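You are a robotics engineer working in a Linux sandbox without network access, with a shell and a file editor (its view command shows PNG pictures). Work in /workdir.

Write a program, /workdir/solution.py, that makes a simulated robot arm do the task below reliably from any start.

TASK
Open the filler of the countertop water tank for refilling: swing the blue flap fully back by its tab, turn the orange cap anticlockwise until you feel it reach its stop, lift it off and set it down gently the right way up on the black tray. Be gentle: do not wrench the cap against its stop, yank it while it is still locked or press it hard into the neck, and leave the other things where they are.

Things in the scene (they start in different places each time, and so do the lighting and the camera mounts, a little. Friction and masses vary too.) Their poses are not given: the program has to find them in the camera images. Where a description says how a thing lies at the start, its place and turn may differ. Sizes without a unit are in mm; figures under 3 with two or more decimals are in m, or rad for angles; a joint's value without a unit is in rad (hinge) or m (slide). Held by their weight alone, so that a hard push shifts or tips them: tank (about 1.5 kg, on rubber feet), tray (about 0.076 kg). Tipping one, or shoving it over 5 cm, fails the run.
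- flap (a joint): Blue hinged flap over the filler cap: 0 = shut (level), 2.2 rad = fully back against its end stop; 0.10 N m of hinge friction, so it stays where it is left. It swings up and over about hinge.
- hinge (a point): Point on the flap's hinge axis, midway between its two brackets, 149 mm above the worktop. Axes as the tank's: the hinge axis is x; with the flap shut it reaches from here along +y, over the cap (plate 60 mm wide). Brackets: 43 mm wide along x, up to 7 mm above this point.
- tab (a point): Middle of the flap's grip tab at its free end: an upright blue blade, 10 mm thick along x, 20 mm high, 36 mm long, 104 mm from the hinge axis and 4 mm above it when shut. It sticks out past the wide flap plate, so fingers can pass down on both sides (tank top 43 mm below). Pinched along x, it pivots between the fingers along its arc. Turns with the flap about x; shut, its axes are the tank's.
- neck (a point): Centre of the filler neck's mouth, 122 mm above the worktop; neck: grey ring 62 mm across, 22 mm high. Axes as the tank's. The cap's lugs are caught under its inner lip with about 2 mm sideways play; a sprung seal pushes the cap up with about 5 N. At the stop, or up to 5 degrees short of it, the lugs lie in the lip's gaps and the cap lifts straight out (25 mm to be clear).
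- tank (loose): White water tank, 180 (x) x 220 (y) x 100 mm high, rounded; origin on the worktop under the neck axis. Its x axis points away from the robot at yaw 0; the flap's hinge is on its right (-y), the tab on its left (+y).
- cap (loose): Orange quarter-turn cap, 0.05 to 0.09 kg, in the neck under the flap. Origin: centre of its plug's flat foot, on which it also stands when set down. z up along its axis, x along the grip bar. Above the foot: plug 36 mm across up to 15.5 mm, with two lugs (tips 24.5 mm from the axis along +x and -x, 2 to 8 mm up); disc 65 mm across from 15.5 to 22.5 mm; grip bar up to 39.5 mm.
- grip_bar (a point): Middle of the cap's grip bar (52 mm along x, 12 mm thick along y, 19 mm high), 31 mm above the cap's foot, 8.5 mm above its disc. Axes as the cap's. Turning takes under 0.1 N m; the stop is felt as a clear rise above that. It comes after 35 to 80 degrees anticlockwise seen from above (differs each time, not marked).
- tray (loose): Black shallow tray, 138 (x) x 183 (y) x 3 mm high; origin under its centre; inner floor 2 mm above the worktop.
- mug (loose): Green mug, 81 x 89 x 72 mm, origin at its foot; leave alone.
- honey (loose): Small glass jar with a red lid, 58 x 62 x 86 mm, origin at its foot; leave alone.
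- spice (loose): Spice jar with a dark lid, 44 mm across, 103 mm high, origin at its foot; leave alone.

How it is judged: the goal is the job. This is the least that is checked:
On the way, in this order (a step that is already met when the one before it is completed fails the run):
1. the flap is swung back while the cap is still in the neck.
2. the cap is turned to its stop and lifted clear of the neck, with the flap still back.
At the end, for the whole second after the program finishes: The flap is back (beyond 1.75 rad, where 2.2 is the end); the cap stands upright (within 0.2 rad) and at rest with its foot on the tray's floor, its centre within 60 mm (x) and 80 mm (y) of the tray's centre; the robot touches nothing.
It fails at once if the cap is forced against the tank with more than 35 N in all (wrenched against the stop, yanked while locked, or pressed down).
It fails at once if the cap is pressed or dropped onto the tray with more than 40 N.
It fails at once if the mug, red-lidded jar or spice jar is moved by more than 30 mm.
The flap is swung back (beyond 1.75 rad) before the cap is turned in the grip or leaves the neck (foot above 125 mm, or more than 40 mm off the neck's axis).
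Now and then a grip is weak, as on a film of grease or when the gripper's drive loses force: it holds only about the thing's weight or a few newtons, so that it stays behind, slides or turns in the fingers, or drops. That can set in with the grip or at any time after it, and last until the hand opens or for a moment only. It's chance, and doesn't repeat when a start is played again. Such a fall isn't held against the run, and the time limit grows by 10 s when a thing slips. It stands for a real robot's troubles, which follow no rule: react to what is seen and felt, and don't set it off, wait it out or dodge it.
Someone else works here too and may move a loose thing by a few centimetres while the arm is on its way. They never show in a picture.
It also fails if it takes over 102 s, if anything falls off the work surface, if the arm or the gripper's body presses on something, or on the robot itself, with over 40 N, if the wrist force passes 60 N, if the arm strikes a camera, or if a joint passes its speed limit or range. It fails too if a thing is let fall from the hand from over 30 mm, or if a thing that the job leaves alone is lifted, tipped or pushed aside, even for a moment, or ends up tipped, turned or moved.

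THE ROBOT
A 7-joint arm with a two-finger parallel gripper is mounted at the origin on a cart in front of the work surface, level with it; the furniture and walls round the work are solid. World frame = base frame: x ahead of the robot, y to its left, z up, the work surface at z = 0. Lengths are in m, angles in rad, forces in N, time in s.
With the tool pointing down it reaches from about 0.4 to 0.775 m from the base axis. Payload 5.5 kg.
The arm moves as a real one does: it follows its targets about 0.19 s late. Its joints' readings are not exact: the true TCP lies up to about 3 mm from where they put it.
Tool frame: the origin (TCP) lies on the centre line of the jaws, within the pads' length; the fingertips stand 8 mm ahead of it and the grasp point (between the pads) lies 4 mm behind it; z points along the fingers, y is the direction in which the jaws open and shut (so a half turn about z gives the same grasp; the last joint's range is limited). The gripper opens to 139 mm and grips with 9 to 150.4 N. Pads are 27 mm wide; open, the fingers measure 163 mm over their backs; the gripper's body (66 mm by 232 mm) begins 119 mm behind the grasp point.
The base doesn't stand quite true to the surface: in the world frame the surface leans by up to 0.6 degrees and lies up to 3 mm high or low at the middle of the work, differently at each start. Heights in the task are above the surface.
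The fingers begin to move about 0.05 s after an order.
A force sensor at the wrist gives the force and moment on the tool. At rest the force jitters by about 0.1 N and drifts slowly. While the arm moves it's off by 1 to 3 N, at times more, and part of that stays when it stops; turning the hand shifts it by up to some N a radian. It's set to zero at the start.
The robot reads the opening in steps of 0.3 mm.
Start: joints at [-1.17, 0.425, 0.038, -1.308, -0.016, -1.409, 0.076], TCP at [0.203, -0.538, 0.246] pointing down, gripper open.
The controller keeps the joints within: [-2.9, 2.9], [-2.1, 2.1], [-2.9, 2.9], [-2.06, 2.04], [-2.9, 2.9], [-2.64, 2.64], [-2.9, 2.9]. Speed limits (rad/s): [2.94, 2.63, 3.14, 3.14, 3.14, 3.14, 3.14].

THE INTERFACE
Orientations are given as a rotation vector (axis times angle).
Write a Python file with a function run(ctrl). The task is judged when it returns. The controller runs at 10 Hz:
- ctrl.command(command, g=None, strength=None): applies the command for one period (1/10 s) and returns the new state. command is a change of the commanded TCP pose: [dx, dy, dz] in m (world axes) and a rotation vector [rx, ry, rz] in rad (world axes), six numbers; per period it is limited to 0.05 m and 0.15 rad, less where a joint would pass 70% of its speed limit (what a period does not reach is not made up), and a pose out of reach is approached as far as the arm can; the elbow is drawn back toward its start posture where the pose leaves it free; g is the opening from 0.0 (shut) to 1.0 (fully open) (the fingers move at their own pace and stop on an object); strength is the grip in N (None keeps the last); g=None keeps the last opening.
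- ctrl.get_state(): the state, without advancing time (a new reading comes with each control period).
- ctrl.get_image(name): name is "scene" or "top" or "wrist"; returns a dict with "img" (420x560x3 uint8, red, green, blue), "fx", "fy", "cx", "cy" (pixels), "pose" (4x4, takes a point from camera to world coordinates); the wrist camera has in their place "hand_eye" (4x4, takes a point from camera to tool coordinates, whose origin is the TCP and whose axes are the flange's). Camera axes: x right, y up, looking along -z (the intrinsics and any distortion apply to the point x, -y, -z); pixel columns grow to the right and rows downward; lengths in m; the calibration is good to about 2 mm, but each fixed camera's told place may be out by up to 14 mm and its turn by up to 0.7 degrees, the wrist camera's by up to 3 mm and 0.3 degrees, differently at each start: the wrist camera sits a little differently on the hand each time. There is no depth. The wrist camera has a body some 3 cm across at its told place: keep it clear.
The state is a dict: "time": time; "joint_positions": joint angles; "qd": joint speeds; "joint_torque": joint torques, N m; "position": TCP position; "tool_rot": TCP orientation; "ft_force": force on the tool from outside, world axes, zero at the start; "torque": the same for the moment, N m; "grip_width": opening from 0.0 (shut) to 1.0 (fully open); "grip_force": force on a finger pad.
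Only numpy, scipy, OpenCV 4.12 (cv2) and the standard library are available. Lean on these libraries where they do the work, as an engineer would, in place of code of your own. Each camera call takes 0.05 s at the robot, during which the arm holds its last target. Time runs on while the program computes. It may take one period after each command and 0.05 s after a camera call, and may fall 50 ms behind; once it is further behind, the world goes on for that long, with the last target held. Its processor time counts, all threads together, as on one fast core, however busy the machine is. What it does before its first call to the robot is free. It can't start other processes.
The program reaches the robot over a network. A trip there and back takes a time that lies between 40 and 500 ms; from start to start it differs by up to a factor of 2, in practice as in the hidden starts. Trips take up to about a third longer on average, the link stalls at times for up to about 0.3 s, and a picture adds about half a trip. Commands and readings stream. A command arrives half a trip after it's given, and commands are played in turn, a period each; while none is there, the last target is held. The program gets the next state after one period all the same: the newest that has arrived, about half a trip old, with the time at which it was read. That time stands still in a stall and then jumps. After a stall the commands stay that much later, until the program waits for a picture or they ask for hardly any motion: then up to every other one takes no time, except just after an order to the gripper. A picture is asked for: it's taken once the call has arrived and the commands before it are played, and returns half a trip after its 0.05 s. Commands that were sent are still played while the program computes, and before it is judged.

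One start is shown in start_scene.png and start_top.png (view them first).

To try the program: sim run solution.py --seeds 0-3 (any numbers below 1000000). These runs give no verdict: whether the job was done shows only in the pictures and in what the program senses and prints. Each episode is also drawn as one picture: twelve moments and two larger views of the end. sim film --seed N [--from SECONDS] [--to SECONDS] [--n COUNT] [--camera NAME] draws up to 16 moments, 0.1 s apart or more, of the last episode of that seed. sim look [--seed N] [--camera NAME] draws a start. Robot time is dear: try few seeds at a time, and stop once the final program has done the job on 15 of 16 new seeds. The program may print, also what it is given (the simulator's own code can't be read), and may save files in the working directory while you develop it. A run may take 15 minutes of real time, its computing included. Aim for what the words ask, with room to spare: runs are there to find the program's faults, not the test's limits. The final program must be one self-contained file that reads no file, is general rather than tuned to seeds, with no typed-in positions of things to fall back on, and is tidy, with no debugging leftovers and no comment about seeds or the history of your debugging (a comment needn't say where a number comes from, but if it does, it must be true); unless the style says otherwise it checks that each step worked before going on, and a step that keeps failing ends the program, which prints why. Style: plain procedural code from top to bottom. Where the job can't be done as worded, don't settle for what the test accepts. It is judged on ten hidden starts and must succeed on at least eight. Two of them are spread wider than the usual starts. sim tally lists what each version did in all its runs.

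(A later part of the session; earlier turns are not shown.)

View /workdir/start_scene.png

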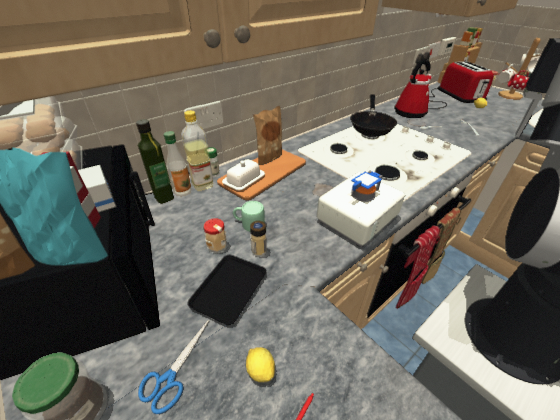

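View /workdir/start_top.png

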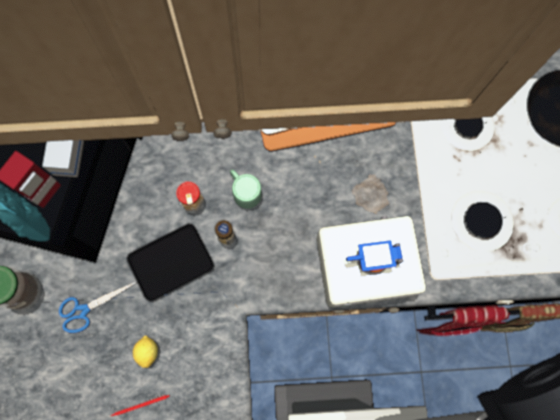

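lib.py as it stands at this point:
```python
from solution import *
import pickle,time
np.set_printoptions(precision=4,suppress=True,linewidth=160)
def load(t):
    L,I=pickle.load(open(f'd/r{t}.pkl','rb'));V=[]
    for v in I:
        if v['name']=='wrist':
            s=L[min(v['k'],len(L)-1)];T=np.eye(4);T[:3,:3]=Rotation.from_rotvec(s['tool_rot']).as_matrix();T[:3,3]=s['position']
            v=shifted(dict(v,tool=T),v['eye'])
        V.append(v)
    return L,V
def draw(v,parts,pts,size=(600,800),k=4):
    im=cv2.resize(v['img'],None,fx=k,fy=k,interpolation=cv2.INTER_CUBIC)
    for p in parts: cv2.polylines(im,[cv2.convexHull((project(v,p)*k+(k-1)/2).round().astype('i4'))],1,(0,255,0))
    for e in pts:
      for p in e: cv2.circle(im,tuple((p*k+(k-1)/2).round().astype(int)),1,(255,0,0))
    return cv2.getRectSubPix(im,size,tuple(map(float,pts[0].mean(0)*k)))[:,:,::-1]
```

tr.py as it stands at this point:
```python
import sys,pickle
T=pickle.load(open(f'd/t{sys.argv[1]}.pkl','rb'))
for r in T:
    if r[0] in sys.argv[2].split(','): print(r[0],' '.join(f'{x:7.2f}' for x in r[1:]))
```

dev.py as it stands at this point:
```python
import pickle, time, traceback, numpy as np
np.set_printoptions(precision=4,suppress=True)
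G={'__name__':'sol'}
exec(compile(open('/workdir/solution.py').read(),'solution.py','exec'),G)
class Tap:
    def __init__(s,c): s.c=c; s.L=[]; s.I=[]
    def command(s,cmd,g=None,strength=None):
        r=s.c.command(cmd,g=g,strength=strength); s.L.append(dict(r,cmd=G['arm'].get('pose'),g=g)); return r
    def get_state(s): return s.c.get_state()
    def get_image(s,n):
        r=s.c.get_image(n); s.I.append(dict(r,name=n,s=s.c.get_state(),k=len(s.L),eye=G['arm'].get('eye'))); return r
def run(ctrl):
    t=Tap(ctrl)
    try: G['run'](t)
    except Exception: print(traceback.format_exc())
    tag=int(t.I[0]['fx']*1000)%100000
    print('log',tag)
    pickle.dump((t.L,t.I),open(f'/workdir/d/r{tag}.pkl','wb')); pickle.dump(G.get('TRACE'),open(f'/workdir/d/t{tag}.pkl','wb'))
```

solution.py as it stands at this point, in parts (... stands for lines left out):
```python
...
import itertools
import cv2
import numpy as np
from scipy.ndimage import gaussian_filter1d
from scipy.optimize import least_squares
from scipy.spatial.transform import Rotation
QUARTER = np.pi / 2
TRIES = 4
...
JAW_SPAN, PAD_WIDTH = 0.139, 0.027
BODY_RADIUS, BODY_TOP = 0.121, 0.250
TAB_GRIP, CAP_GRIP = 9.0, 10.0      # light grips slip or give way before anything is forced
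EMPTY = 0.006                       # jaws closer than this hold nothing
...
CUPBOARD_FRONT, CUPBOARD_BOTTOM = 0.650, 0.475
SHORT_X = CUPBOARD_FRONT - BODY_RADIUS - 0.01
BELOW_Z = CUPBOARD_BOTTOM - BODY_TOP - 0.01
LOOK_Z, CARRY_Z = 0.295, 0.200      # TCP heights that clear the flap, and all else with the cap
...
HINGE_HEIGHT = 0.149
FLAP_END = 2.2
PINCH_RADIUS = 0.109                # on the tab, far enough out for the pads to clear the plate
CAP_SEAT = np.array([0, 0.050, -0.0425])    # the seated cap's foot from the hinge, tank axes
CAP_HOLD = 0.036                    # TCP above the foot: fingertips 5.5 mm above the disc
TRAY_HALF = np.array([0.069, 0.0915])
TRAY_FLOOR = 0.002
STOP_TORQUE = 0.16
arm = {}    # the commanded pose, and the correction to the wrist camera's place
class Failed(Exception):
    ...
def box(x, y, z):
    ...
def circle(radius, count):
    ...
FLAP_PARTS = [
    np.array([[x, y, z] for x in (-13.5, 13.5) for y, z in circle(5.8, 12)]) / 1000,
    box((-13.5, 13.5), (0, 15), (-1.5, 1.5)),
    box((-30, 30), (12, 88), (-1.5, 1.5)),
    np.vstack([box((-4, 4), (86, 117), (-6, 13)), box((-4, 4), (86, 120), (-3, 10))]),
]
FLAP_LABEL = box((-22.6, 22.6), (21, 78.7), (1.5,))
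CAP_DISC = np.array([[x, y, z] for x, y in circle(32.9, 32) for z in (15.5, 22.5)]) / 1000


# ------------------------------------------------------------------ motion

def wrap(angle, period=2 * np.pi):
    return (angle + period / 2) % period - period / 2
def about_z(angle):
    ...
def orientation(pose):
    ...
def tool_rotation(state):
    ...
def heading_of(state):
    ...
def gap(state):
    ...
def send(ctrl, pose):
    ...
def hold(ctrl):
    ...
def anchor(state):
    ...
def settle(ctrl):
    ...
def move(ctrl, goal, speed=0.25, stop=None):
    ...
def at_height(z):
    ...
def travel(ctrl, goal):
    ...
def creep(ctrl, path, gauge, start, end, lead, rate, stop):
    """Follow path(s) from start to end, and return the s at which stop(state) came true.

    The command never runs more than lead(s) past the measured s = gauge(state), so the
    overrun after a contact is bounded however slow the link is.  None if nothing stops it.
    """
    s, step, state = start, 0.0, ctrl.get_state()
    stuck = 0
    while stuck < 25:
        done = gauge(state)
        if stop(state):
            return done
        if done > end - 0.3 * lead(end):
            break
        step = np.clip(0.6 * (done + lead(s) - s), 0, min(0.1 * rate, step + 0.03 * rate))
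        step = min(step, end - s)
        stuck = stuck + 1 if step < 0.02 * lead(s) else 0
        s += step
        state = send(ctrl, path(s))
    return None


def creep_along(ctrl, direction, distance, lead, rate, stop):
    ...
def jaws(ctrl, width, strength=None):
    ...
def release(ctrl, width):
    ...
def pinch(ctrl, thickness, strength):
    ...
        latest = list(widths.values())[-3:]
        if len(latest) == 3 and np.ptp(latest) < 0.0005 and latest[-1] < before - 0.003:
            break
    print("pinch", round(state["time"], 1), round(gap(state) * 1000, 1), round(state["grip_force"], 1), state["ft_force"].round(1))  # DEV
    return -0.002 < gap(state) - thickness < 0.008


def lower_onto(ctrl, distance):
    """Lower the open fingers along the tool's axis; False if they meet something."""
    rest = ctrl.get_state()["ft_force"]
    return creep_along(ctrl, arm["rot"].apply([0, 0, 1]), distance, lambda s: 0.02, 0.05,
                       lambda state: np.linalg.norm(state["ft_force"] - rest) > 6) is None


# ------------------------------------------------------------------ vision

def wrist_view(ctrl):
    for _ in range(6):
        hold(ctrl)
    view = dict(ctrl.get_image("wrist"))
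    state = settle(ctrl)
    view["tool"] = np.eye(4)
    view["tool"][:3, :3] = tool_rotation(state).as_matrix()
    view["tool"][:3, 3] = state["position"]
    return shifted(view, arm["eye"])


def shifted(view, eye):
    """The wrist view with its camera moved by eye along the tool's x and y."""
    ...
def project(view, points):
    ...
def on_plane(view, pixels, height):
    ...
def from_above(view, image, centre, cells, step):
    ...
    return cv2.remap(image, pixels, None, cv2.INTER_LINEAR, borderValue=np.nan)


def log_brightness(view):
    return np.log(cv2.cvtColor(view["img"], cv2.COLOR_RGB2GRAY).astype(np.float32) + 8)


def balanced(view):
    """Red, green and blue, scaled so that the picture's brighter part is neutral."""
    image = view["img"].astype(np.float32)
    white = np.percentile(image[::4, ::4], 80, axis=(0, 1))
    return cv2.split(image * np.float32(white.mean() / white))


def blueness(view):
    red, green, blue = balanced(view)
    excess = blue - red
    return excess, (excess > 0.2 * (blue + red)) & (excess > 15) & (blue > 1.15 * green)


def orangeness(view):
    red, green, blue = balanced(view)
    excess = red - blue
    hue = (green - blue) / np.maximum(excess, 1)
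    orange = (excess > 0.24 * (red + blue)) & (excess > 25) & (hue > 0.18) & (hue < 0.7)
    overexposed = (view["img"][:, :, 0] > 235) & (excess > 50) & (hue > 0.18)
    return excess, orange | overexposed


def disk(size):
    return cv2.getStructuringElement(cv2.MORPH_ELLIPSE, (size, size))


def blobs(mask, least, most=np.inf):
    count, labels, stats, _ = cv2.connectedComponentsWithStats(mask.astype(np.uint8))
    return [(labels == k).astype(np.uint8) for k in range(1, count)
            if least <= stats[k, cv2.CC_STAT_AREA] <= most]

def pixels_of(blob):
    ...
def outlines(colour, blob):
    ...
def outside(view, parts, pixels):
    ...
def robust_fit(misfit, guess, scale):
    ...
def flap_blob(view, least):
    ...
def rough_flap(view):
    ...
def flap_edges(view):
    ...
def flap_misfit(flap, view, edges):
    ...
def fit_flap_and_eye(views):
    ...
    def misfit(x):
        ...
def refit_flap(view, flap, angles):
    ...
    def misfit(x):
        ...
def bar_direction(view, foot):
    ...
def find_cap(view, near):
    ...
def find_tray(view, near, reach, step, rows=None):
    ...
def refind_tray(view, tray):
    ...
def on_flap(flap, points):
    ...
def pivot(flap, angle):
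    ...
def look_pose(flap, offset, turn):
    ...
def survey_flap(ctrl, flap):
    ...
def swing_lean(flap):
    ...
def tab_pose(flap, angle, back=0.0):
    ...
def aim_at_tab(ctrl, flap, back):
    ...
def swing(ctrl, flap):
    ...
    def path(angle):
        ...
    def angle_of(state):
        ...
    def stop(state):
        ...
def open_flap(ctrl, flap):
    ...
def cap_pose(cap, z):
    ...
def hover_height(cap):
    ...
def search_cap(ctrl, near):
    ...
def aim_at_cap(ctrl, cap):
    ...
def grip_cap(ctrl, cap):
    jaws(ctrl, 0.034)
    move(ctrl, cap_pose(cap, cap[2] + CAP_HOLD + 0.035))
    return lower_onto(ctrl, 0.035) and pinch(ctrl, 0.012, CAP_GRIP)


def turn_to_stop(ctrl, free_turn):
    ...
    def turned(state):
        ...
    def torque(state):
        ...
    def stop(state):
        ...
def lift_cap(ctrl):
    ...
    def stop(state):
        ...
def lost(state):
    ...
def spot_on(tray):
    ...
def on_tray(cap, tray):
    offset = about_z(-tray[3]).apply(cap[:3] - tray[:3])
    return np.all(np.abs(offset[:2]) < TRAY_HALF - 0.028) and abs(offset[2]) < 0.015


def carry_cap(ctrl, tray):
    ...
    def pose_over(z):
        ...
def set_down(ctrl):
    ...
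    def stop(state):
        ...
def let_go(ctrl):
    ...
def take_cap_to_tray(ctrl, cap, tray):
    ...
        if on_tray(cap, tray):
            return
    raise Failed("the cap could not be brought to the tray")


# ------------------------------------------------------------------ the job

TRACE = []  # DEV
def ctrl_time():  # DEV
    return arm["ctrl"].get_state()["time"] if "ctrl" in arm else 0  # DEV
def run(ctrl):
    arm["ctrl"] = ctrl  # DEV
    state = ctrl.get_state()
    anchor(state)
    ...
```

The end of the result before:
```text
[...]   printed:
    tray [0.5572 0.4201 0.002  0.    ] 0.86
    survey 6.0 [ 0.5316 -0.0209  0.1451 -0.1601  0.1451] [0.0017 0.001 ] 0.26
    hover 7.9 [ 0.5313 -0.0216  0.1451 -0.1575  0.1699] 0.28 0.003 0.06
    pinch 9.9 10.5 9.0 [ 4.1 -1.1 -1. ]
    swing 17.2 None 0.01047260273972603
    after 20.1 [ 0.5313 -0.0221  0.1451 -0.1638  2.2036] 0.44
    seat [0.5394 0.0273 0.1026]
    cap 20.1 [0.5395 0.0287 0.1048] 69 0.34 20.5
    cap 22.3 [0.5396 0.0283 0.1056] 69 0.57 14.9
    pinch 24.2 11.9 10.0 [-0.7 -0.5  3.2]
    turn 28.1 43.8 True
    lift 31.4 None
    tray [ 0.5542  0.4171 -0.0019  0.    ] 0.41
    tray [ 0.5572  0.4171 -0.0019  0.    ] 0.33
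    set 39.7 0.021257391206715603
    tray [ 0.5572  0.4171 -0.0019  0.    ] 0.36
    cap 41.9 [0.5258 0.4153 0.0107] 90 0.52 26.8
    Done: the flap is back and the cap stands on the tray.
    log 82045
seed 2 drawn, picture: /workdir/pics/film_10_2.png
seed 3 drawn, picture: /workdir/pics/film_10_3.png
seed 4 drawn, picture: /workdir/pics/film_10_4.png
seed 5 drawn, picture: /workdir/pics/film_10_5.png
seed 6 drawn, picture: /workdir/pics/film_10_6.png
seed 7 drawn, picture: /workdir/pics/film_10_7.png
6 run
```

```bash
cd /workdir; sed -i "s/tag=int(t.I\[0\]\['fx'\]\*1000)%100000/tag=int(abs(t.I[0]['pose'][0,3])*1e7)%100000/" dev.py
cat > t8.py <<'E'
from lib import *
import solution as S
L,V=load(82045)
old=S.orangeness
def new(v):
    r,g,b=balanced(v);return g-b,old(v)[1]
for f in (old,new):
    S.orangeness=f
    for i,z in ((4,.1),(5,.1),(8,0)): find_cap(V[i],np.r_[V[i]['tool'][:2,3],z])
o=[]
for i,z in ((5,.1),(8,0)):
  for f in (old,new):
    c,m=f(V[i]);p=project(V[i],np.r_[V[i]['tool'][:2,3],z][None])[0]
    b=min(blobs(m,500),key=lambda b:np.linalg.norm(pixels_of(b).mean(0)-p));o.append(draw(V[i],[],outlines(c,b),(480,480)))
cv2.imwrite('m.png',np.hstack(o))
E
python3 t8.py
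```

View /workdir/m.png

```text
cap 0 [0.5395 0.0287 0.1048] 69 0.34 20.5
cap 0 [0.5396 0.0283 0.1056] 69 0.57 14.9
cap 0 [0.5258 0.4152 0.0106] 90 0.52 26.9
cap 0 [0.5398 0.0296 0.1009] 69 0.39 19.6
cap 0 [0.5397 0.0289 0.1031] 69 0.58 14.7
cap 0 [0.5258 0.4161 0.0081] 90 0.56 27.4
```

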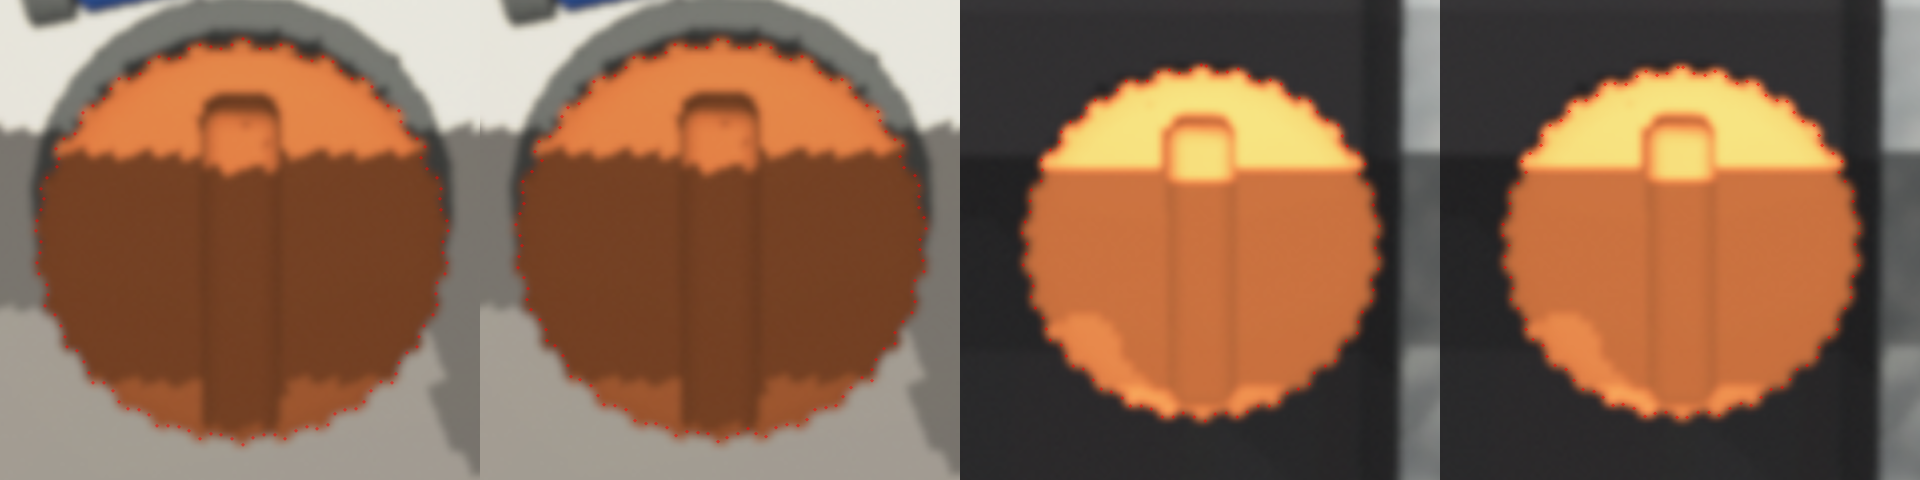

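```bash
cd /workdir; python3 - <<'E'
s=open('solution.py').read()
a=s.index('def balanced');b=s.index('def disk')
s=s[:a]+'''def balanced(view):
    """Red, green and blue, scaled so that the picture's brighter part is neutral."""
    image = view["img"].astype(np.float32)
    white = np.percentile(image[::4, ::4], 80, axis=(0, 1))
    return cv2.split(image * np.float32(white.mean() / white))


def blueness(view):
    """How blue each pixel is, in linear light (where edges lie at half the step), and a mask."""
    red, green, blue = balanced(view)
    excess = blue - red
    mask = (excess > 0.2 * (blue + red)) & (excess > 15) & (blue > 1.15 * green)
    return blue ** GAMMA - red ** GAMMA, mask


def orangeness(view):
    """The same for orange, which turns yellow when overexposed."""
    red, green, blue = balanced(view)
    excess = red - blue
    hue = (green - blue) / np.maximum(excess, 1)
    orange = (excess > 0.24 * (red + blue)) & (excess > 25) & (hue > 0.18) & (hue < 0.7)
    overexposed = (view["img"][:, :, 0] > 235) & (excess > 50) & (hue > 0.18)
    return green ** GAMMA - blue ** GAMMA, orange | overexposed


'''+s[b:]
s=s.replace("TRIES = 4\n","TRIES = 4\nGAMMA = 2.2\n").replace("circle(32.9, 32)","circle(32.3, 32)")
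s=s.replace("if done > end - 0.3 * lead(end):","if s >= end and done > end - 0.3 * min(lead(end), 0.1 * rate):")
s=s.replace("stuck = stuck + 1 if step < 0.02 * lead(s) else 0","stuck = stuck + 1 if step < 0.02 * min(lead(s), 0.1 * rate) else 0")
a=s.index('def lower_onto');b=s.index('# ---',a)
s=s[:a]+'''def lower_onto(ctrl, distance):
    """Lower the open fingers along the tool's axis; False if they meet something on the way.

    A touch in the last few millimetres means that they are merely too deep: they back off.
    """
    rest, start = ctrl.get_state()["ft_force"], arm["pose"]
    down = arm["rot"].apply([0, 0, 1])
    depth = creep_along(ctrl, down, distance, lambda s: max(0.6 * (distance - s), 0.002), 0.05,
                        lambda state: (rest - state["ft_force"]) @ down > 3.5)
    if depth is not None:
        print("touch", depth)  # DEV
        send(ctrl, start + np.r_[(depth - 0.004) * down, 0, 0])
        settle(ctrl)
    return depth is None or depth > distance - 0.005


'''+s[b:]
s=s.replace('''    return lower_onto(ctrl, 0.035) and pinch(ctrl, 0.012, CAP_GRIP)''','''    if CALIB:  # DEV
        lower_onto(ctrl, 0.035); r = settle(ctrl)["ft_force"]; p = arm["pose"]  # DEV
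        d = creep_along(ctrl, [0, 0, -1], 0.014, lambda s: 0.001, 0.003, lambda st: st["ft_force"][2] - r[2] > 1.5)  # DEV
        print("CALIB foot", p[2] - d - 0.008 - 0.0225); move(ctrl, at_height(p[2] - d + 0.0055)); settle(ctrl)  # DEV
        return pinch(ctrl, 0.012, CAP_GRIP)  # DEV
    return lower_onto(ctrl, 0.035) and pinch(ctrl, 0.012, CAP_GRIP)''').replace("TRACE = []  # DEV","TRACE = []; CALIB = True  # DEV")
s=s.replace("and abs(offset[2]) < 0.015","and offset[2] < 0.04")
open('solution.py','w').write(s)
E
python3 t8.py | head -3; python3 - <<'E'
from lib import *
L,V=load(82045);print(fit_flap_and_eye([V[1],V[2]]))
E
sim run dev.py --seeds 4-5 | tee out.txt;  sim run dev.py --seeds 8-10 | tee -a out.txt
```

```text
cap 0 [0.539  0.0269 0.1145] 69 0.74 21.1
cap 0 [0.5392 0.0274 0.1121] 69 0.83 15.7
cap 0 [0.5257 0.4154 0.0101] 90 0.41 27.4
(array([ 0.5318, -0.0211,  0.1447, -0.1585,  0.1475]), array([0.0019, 0.001 ]), np.float64(0.3278654215284405))
seed 4: ran (55.02 s)
  peaks (forces smoothed over 0.04 s; joint_speed as a share of its limit): {'wrist_N': 21.86, 'joint_speed': 0.46}
  printed:
    tray [0.4558 0.3074 0.002  0.1047] 0.84
    survey 6.2 [ 0.5489  0.046   0.145  -0.2471  0.1218] [0.001 0.001] 0.38
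    hover 8.1 [ 0.5487  0.0454  0.145  -0.2457  0.1466] 0.33 0.0029 0.15
    pinch 12.1 12.4 8.9 [ 5.5  0.5 -0.8]
    swing 17.5 None 0.0126773612112473
    after 20.1 [ 0.548   0.046   0.145  -0.2361  2.2124] 0.34
    seat [0.5597 0.0946 0.1025]
    cap 20.1 [0.56   0.094  0.1118] 38 0.44 162.3
    cap 24.6 [0.5625 0.0943 0.1108] 38 0.72 30.5
    CALIB foot 0.11381659155744245
    pinch 31.2 11.9 10.0 [ 1.9  0.5 -2.6]
    turn 38.3 69.7 True
    lift 42.5 None
    tray [ 0.4648  0.3074 -0.002   0.1571] 0.38
    tray [ 0.4618  0.3044 -0.002   0.1571] 0.33
    set 51.5 0.016152423376654304
    tray [ 0.4648  0.3044 -0.002   0.1047] 0.36
    cap 53.6 [0.4643 0.307  0.0063] 90 0.48 41.8
    Done: the flap is back and the cap stands on the tray.
    log 59690
seed 5: ran (59.29 s)
  peaks (forces smoothed over 0.04 s; joint_speed as a share of its limit): {'wrist_N': 22.26, 'joint_speed': 0.41}
  printed:
    tray [ 0.5545  0.3559  0.002  -0.0524] 0.81
    survey 5.9 [ 0.5269 -0.1021  0.14   -0.1308  0.2089] [-0.0017 -0.0003] 0.44
    hover 7.6 [ 0.5266 -0.1019  0.14   -0.1293  0.2563] 0.34 0.0052 0.03
    hover 8.8 [ 0.5268 -0.1021  0.14   -0.1302  0.2728] 0.38 0.0019 0.03
    pinch 13.1 10.2 9.0 [ 2.5 -0.6 -0.5]
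    swing 19.3 None 0.010197007930785871
    after 22.4 [ 0.5272 -0.1025  0.14   -0.1317  2.2092] 0.47
    seat [ 0.5337 -0.0529  0.0975]
    cap 22.4 [ 0.5346 -0.049   0.0884] 38 0.79 21.6
    cap 24.9 [ 0.5344 -0.0516  0.0986] 38 0.62 24.0
    touch 0.031715165818510804
    CALIB foot 0.10765432774774061
    pinch 32.8 11.9 10.0 [ 0.6 -1.1 -3.2]
    turn 44.0 84.1 True
    lift 48.5 None
    tray [ 0.5575  0.3589 -0.007   0.    ] 0.4
    tray [ 0.5575  0.3559 -0.007   0.    ] 0.34
    set 55.4 0.014078877628099624
    tray [ 0.5575  0.3559 -0.007   0.    ] 0.39
    cap 57.9 [0.5291 0.3574 0.0046] 90 0.48 44.9
    Done: the flap is back and the cap stands on the tray.
    log 49533
seed 4 drawn, picture: /workdir/pics/film_12_4.png
seed 5 drawn, picture: /workdir/pics/film_12_5.png
2 run
seed 8: ran (84.08 s)
  peaks (forces smoothed over 0.04 s; joint_speed as a share of its limit): {'wrist_N': 17.83, 'joint_speed': 0.44}; upsets: ['tray was moved 16 mm at 68.2 s']
  printed:
    tray [0.5148 0.3931 0.002  0.    ] 0.86
    survey 6.4 [0.5421 0.0404 0.1483 0.1745 0.0114] [0.0014 0.0006] 0.37
    hover 8.4 [0.5416 0.0403 0.1483 0.1662 0.0146] 0.49 0.0005 0.1
    pinch 12.7 11.6 9.0 [3.1 1.  0.8]
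    swing 18.6 2.238013256702095 0.011299387166546505
    after 21.6 [0.5417 0.0396 0.1483 0.1815 2.2045] 0.33
    seat [0.5326 0.0887 0.1058]
    cap 21.6 [0.533  0.0889 0.1133] 69 0.61 22.0
    cap 23.8 [0.533  0.0893 0.1113] 69 0.88 41.2
    CALIB foot 0.11053287840028811
    pinch 32.9 12.1 4.2 [-0.9  0.7 -0.4]
    turn 40.5 70.2 True
    lift 45.1 0.015380997478990133
    cap 49.4 [0.5325 0.0901 0.1134] 132 0.92 48.7
    CALIB foot 0.11356585325501597
    pinch 60.8 12.4 9.9 [ 0.8  0.3 -0.2]
    turn 61.3 3.8 True
    lift 66.3 None
    tray [0.5178 0.4111 0.0013 0.    ] 0.32
    tray [0.5178 0.4111 0.0013 0.    ] 0.32
    set 78.6 0.02276805488311607
    tray [0.5178 0.4111 0.0013 0.    ] 0.35
    cap 82.7 [0.5181 0.4104 0.0057] 92 0.46 36.8
    Done: the flap is back and the cap stands on the tray.
    log 83567
seed 9: ran (46.69 s)
  peaks (forces smoothed over 0.04 s; joint_speed as a share of its limit): {'wrist_N': 15.58, 'joint_speed': 0.43}; upsets: ['tray was moved 22 mm at 37.5 s']
  printed:
    tray [ 0.5651  0.2858  0.002  -0.1047] 0.87
    survey 5.8 [ 0.5311 -0.0602  0.1447  0.1688  0.2369] [ 0.     -0.0013] 0.29
    hover 7.5 [ 0.5312 -0.06    0.1447  0.1684  0.2765] 0.35 0.0043 0.05
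    pinch 11.4 10.5 9.0 [2.3 0.1 0.8]
    swing 16.9 None 0.010748197548666188
    after 19.6 [ 0.5317 -0.0623  0.1447  0.1731  2.1744] 0.51
    seat [ 0.5231 -0.013   0.1022]
    cap 19.6 [ 0.5227 -0.012   0.1139] 93 0.42 26.5
    cap 21.4 [ 0.5224 -0.0117  0.1109] 92 0.86 34.7
    CALIB foot 0.11097044500424882
    pinch 29.0 11.9 10.0 [ 0.3 -0.4 -3.1]
    turn 32.3 40.7 True
    lift 35.6 None
    tray [ 0.5321  0.2708 -0.0023 -0.1047] 0.43
    tray [ 0.5321  0.2708 -0.0023 -0.1047] 0.32
    set 43.1 0.01992932240059226
    tray [ 0.5351  0.2708 -0.0023 -0.1571] 0.34
    cap 45.3 [0.5191 0.2695 0.0128] 90 0.44 17.2
    Done: the flap is back and the cap stands on the tray.
    log 69806
seed 10: ran (49.64 s)
  peaks (forces smoothed over 0.04 s; joint_speed as a share of its limit): {'wrist_N': 14.94, 'joint_speed': 0.4}
  printed:
    tray [0.5365 0.3117 0.002  0.0524] 0.8
    survey 6.2 [ 0.5345 -0.0774  0.1446 -0.2098  0.0775] [0.0026 0.0031] 0.32
    hover 8.0 [ 0.5339 -0.0782  0.1446 -0.2087  0.116 ] 0.44 0.0044 0.09
    pinch 12.2 11.3 9.0 [ 4.4 -0.4  0.6]
    swing 19.1 None 0.011299387166546505
    after 21.9 [ 0.5345 -0.0788  0.1446 -0.2097  2.1863] 0.45
    seat [ 0.545  -0.0299  0.1021]
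    cap 21.9 [ 0.5441 -0.0294  0.1104] 68 0.34 15.3
    cap 24.1 [ 0.5437 -0.029   0.1099] 68 0.71 22.2
    CALIB foot 0.11152572861043233
    pinch 31.3 11.9 10.0 [-0.2 -0.9 -3.3]
    turn 35.4 42.3 True
    lift 39.0 None
    tray [ 0.5335  0.3057 -0.0024  0.0524] 0.42
    tray [ 0.5335  0.3057 -0.0024  0.0524] 0.32
    set 46.0 0.016665898696728777
    tray [ 0.5335  0.3057 -0.0024  0.0524] 0.37
    cap 48.2 [0.5188 0.304  0.0069] 90 0.38 17.0
    Done: the flap is back and the cap stands on the tray.
    log 76769
seed 8 drawn, picture: /workdir/pics/film_15_8.png
seed 9 drawn, picture: /workdir/pics/film_15_9.png
seed 10 drawn, picture: /workdir/pics/film_15_10.png
3 run
```

```bash
cd /workdir; cat > t9.py <<'E'
from lib import *
import solution as S, io, contextlib
tags={59690:.1138,49533:.1077,83567:.1105,69806:.1110,76769:.1115}
Vs={t:load(t)[1] for t in tags}
ob,oo=S.blueness,S.orangeness
for g in (1,1.5,2.2):
    S.blueness=lambda v:((lambda r,_,b:b**g-r**g)(*balanced(v)),ob(v)[1])
    S.orangeness=lambda v:((lambda r,_,b:r**g-b**g)(*balanced(v)),oo(v)[1])
    R=[]
    for t,z in tags.items():
        V=Vs[t];f,eye,e=fit_flap_and_eye([V[1],V[2]]);h,e2=refit_flap(shifted(V[3],eye),f,[f[4]])
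        k=6 if t==49533 else 5
        with contextlib.redirect_stdout(io.StringIO()): c=find_cap(shifted(V[k],eye),np.r_[V[k]['tool'][:2,3],.1]);c0=find_cap(shifted(V[k-1],eye),np.r_[V[k]['tool'][:2,3],.1])
        R.append([f[2]*1e3,(f[2]-z)*1e3,e,e2,h[4]-f[4],*eye*1e3,(c[2]-z)*1e3,(c0[2]-z)*1e3,*(c[:2]-c0[:2])*1e3])
    R=np.array(R);print(g);print(R.round(2));print(R.mean(0).round(2),R.std(0).round(2))
E
python3 t9.py; python3 tr.py 49533 tu | awk 'NR%5==0'| head -40; python3 tr.py 49533 tu | tail -22; echo; python3 tr.py 83567 tu,li | awk 'NR%3==0'
```

```text
1
[[145.94  32.14   0.24   0.28   0.02   0.88   0.77  -4.14  -2.83   2.63   0.84]
 [139.7   32.     0.27   0.31   0.02  -1.58  -0.59  -2.05  -1.41  -0.29   0.48]
 [146.71  36.21   0.29   0.36   0.02   1.47   0.62   0.51   0.72  -0.08   0.08]
 [146.05  35.05   0.2    0.29   0.03  -0.01  -1.34  -0.79   0.5   -0.27   0.29]
 [144.82  33.32   0.28   0.3    0.01   2.55   2.97  -2.06  -0.95  -0.12   0.65]]
[144.65  33.75   0.25   0.31   0.02   0.66   0.49  -1.71  -0.79   0.37   0.47] [2.55 1.65 0.03 0.03 0.01 1.4  1.46 1.54 1.31 1.13 0.27]
1.5
[[145.56  31.76   0.23   0.25   0.02   0.96   0.8   -3.8   -2.85   2.55   0.64]
 [139.43  31.73   0.23   0.26   0.03  -1.52  -0.59  -2.03  -0.48  -0.17   0.55]
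 [147.2   36.7    0.22   0.32   0.01   1.52   0.64  -0.11   1.16   0.04   0.48]
 [145.41  34.41   0.21   0.35   0.03   0.07  -1.36  -0.67   0.93  -0.21   0.31]
 [144.66  33.16   0.27   0.29   0.02   2.59   3.    -1.87  -0.58  -0.19   0.6 ]]
[144.45  33.55   0.23   0.29   0.02   0.73   0.5   -1.7   -0.36   0.4    0.52] [2.65 1.86 0.02 0.04 0.01 1.39 1.48 1.27 1.43 1.08 0.11]
2.2
[[145.07  31.27   0.38   0.33   0.03   1.04   0.83  -3.59  -2.84   2.36   0.35]
 [140.    32.3    0.44   0.34   0.05  -1.6   -0.36  -1.74   0.5   -0.     0.58]
 [148.25  37.75   0.37   0.48   0.01   1.49   0.61  -0.22   0.27   0.19   0.24]
 [144.68  33.68   0.3    0.35   0.04   0.16  -1.35  -0.62   0.6   -0.2    0.18]
 [144.54  33.04   0.32   0.44   0.04   2.72   3.02  -1.95  -0.13  -0.09   0.72]]
[144.51  33.61   0.36   0.39   0.03   0.76   0.55  -1.62  -0.32   0.45   0.41] [2.64 2.22 0.05 0.06 0.01 1.44 1.46 1.18 1.28 0.96 0.2 ]
tu   33.20    0.74    0.10   -0.28   -1.25   -4.76   11.85   10.01
tu   33.69    9.10    0.13    1.31    0.80   -6.47   11.85   10.00
tu   34.20   18.66    0.13    0.04    1.93   -5.77   11.85   10.01
tu   34.70   25.12    0.12   -1.40    2.37   -4.76   11.85   10.01
tu   35.20   28.71    0.12   -0.89    1.33   -4.71   11.85   10.00
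tu   35.70   32.15    0.12    0.34    2.53   -5.01   11.85    9.99
tu   36.20   35.55    0.13    0.36    1.20   -7.52   11.85   10.01
tu   36.70   38.96    0.15   -0.80    0.15   -9.12   11.85   10.01
tu   37.19   42.34    0.02   -0.16    1.12  -11.98   11.85   10.00
tu   37.70   45.46    0.12   -0.02    1.13  -10.47   11.85   10.00
tu   38.20   48.25    0.12   -0.42    1.19   -8.36   11.85    9.98
tu   38.70   51.25    0.13   -0.09    0.18   -6.96   11.85   10.00
tu   39.20   54.39    0.13   -0.01    0.30   -4.89   11.85   10.00
tu   39.70   57.51    0.10    0.03    1.14   -5.52   11.85    9.99
tu   40.19   60.55    0.11   -0.49    1.10   -3.35   11.85   10.00
tu   40.70   63.69    0.09   -0.31    0.95   -2.02   11.85   10.00
tu   41.20   66.81    0.09   -0.39    0.31   -0.84   11.85   10.00
tu   41.69   69.86    0.06   -0.58    0.20    2.17   11.85   10.00
tu   42.19   72.94    0.04   -0.20    0.17    5.08   11.85   10.00
tu   42.70   76.08    0.02   -0.14    0.94    6.97   11.85   10.01
tu   43.20   79.19    0.02   -0.45    0.13    7.09   11.85   10.00
tu   43.70   82.30    0.08   -1.11   -0.94    7.46   11.85   10.01
tu   41.90   71.14    0.05   -0.37    0.43    3.46   11.85   10.00
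tu   42.00   71.76    0.05   -0.22    0.12    4.12   11.85   10.00
tu   42.09   72.32    0.05   -0.27    0.22    4.44   11.85   10.00
tu   42.19   72.94    0.04   -0.20    0.17    5.08   11.85   10.00
tu   42.30   73.61    0.04   -0.06    0.30    5.25   11.85   10.00
tu   42.39   74.19    0.03    0.12    0.26    5.76   11.85   10.01
tu   42.49   74.82    0.03   -0.28    0.11    6.04   11.85   10.01
tu   42.60   75.48    0.03   -0.33    0.35    6.61   11.85   10.01
tu   42.70   76.08    0.02   -0.14    0.94    6.97   11.85   10.01
tu   42.79   76.65    0.02   -0.34    0.42    7.14   11.85   10.01
tu   42.90   77.32    0.03   -0.19    0.08    7.08   11.85   10.01
tu   43.00   77.94    0.02   -0.18    0.30    7.09   11.85   10.00
tu   43.10   78.57    0.02   -0.56    0.07    7.27   11.85   10.00
tu   43.20   79.19    0.02   -0.45    0.13    7.09   11.85   10.00
tu   43.30   79.81    0.02   -0.30    0.01    7.43   11.85   10.00
tu   43.39   80.38    0.03   -0.12    0.02    7.12   11.85   10.01
tu   43.50   81.05    0.03    0.02    0.16    7.41   11.85   10.01
tu   43.60   81.68    0.02   -0.35   -0.15    7.26   11.85   10.01
tu   43.70   82.30    0.08   -1.11   -0.94    7.46   11.85   10.01
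tu   43.80   82.91    0.11   -2.78   -0.84    7.75   11.85   10.01
tu   43.90   83.51    0.15   -4.13   -1.42    8.16   11.85   10.02
tu   44.00   84.12    0.23   -4.37   -2.03    7.83   12.13   10.06

tu   33.05   -0.01   -0.00   -0.16    0.20    0.19   12.13    4.15
tu   33.35    1.68    0.07   -0.79    0.81    0.25   12.13    4.15
tu   33.65    6.95    0.07    1.44    0.25    0.35   12.13    4.15
tu   33.95   12.92    0.07    0.75   -0.18    0.53   12.13    4.15
tu   34.25   18.93    0.08    0.55   -0.14    0.73   12.13    4.15
tu   34.55   24.04    0.08    0.25   -0.32    0.75   12.13    4.15
tu   34.85   27.09    0.08    0.11   -0.43    0.70   12.13    4.15
tu   35.15   29.38    0.09    0.01   -0.52    0.32   12.13    4.15
tu   35.45   31.80    0.08    0.41   -0.37    0.37   12.13    4.15
tu   35.75   34.20    0.08    0.58   -0.45    0.47   12.13    4.15
tu   36.05   36.59    0.08    0.78   -0.59    0.66   12.13    4.15
tu   36.35   38.99    0.09    1.17   -0.33    0.74   12.13    4.15
tu   36.65   41.38    0.09    0.77   -0.84    0.75   12.13    4.15
tu   36.95   43.78    0.09    0.90   -0.93    1.02   12.13    4.15
tu   37.25   46.17    0.09    0.89   -0.90    0.76   12.13    4.15
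tu   37.55   48.57    0.10    0.87   -0.73    0.88   12.13    4.15
tu   37.85   50.96    0.09    1.17   -1.06    0.62   12.13    4.15
tu   38.15   53.36    0.09    1.20   -1.16    0.82   12.13    4.15
tu   38.45   55.77    0.02    2.06   -0.55    0.10   12.13    4.15
tu   38.75   58.16    0.05    1.55   -0.72   -0.07   12.13    4.15
tu   39.05   60.55    0.05    1.45   -0.81    0.29   12.13    4.15
tu   39.35   62.95    0.07    2.20   -0.44    0.32   12.13    4.15
tu   39.65   65.33    0.16    1.60   -1.10    0.31   12.68    4.15
tu   39.80   66.53    0.15    1.36   -0.86    0.37   13.23    4.15
tu   40.25   69.25    0.16    2.10   -0.86    0.65   14.33    4.15
li   42.55  146.59    0.00    0.00    0.00    0.00   12.68    4.15
li   42.85  146.59    0.00    0.01    0.03   -0.12   12.68    4.15
li   43.15  147.48    0.00   -0.23    0.36   -0.33   12.68    4.15
li   43.44  148.17    0.00   -0.03    0.15   -0.45   12.68    4.15
li   43.75  149.61    0.00   -0.46    0.16   -0.35   12.40    4.15
li   44.05  150.59    0.00   -0.49    0.06   -0.33   12.40    4.15
li   44.35  152.36    0.00   -0.49   -0.03   -0.33   12.40    4.15
li   44.65  154.77    0.00   -0.49   -0.13   -0.33   12.40    4.15
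li   44.95  158.47    0.00   -1.18   -0.64   -0.44   12.13    4.15
tu   60.84    1.76    0.00    0.00    0.00    0.00   12.40    9.92
tu   61.14    1.95    0.02   -0.47   -0.58    0.25   12.40    9.95
li   63.44  149.65    0.00    0.00    0.00    0.00   12.68    9.76
li   63.74  149.72    0.00   -1.26   -0.52   -2.52   12.68    9.75
li   64.04  150.41    0.00   -1.05    0.86   -7.02   12.68    9.76
li   64.34  151.81    0.00   -1.28    1.04   -6.91   12.68    9.75
li   64.64  152.95    0.00   -1.45    0.79   -6.81   12.68    9.74
li   64.94  154.46    0.00   -1.63    1.47   -6.53   12.68    9.71
li   65.23  156.68    0.00   -1.75    0.95   -6.46   12.68    9.62
li   65.54  160.21    0.00   -1.88    0.94   -5.35   11.85    9.96
li   65.84  165.56    0.00   -1.77    1.04   -5.39   11.85    9.96
li   66.13  173.37    0.00   -1.73    0.75   -5.49   11.85    9.96
```

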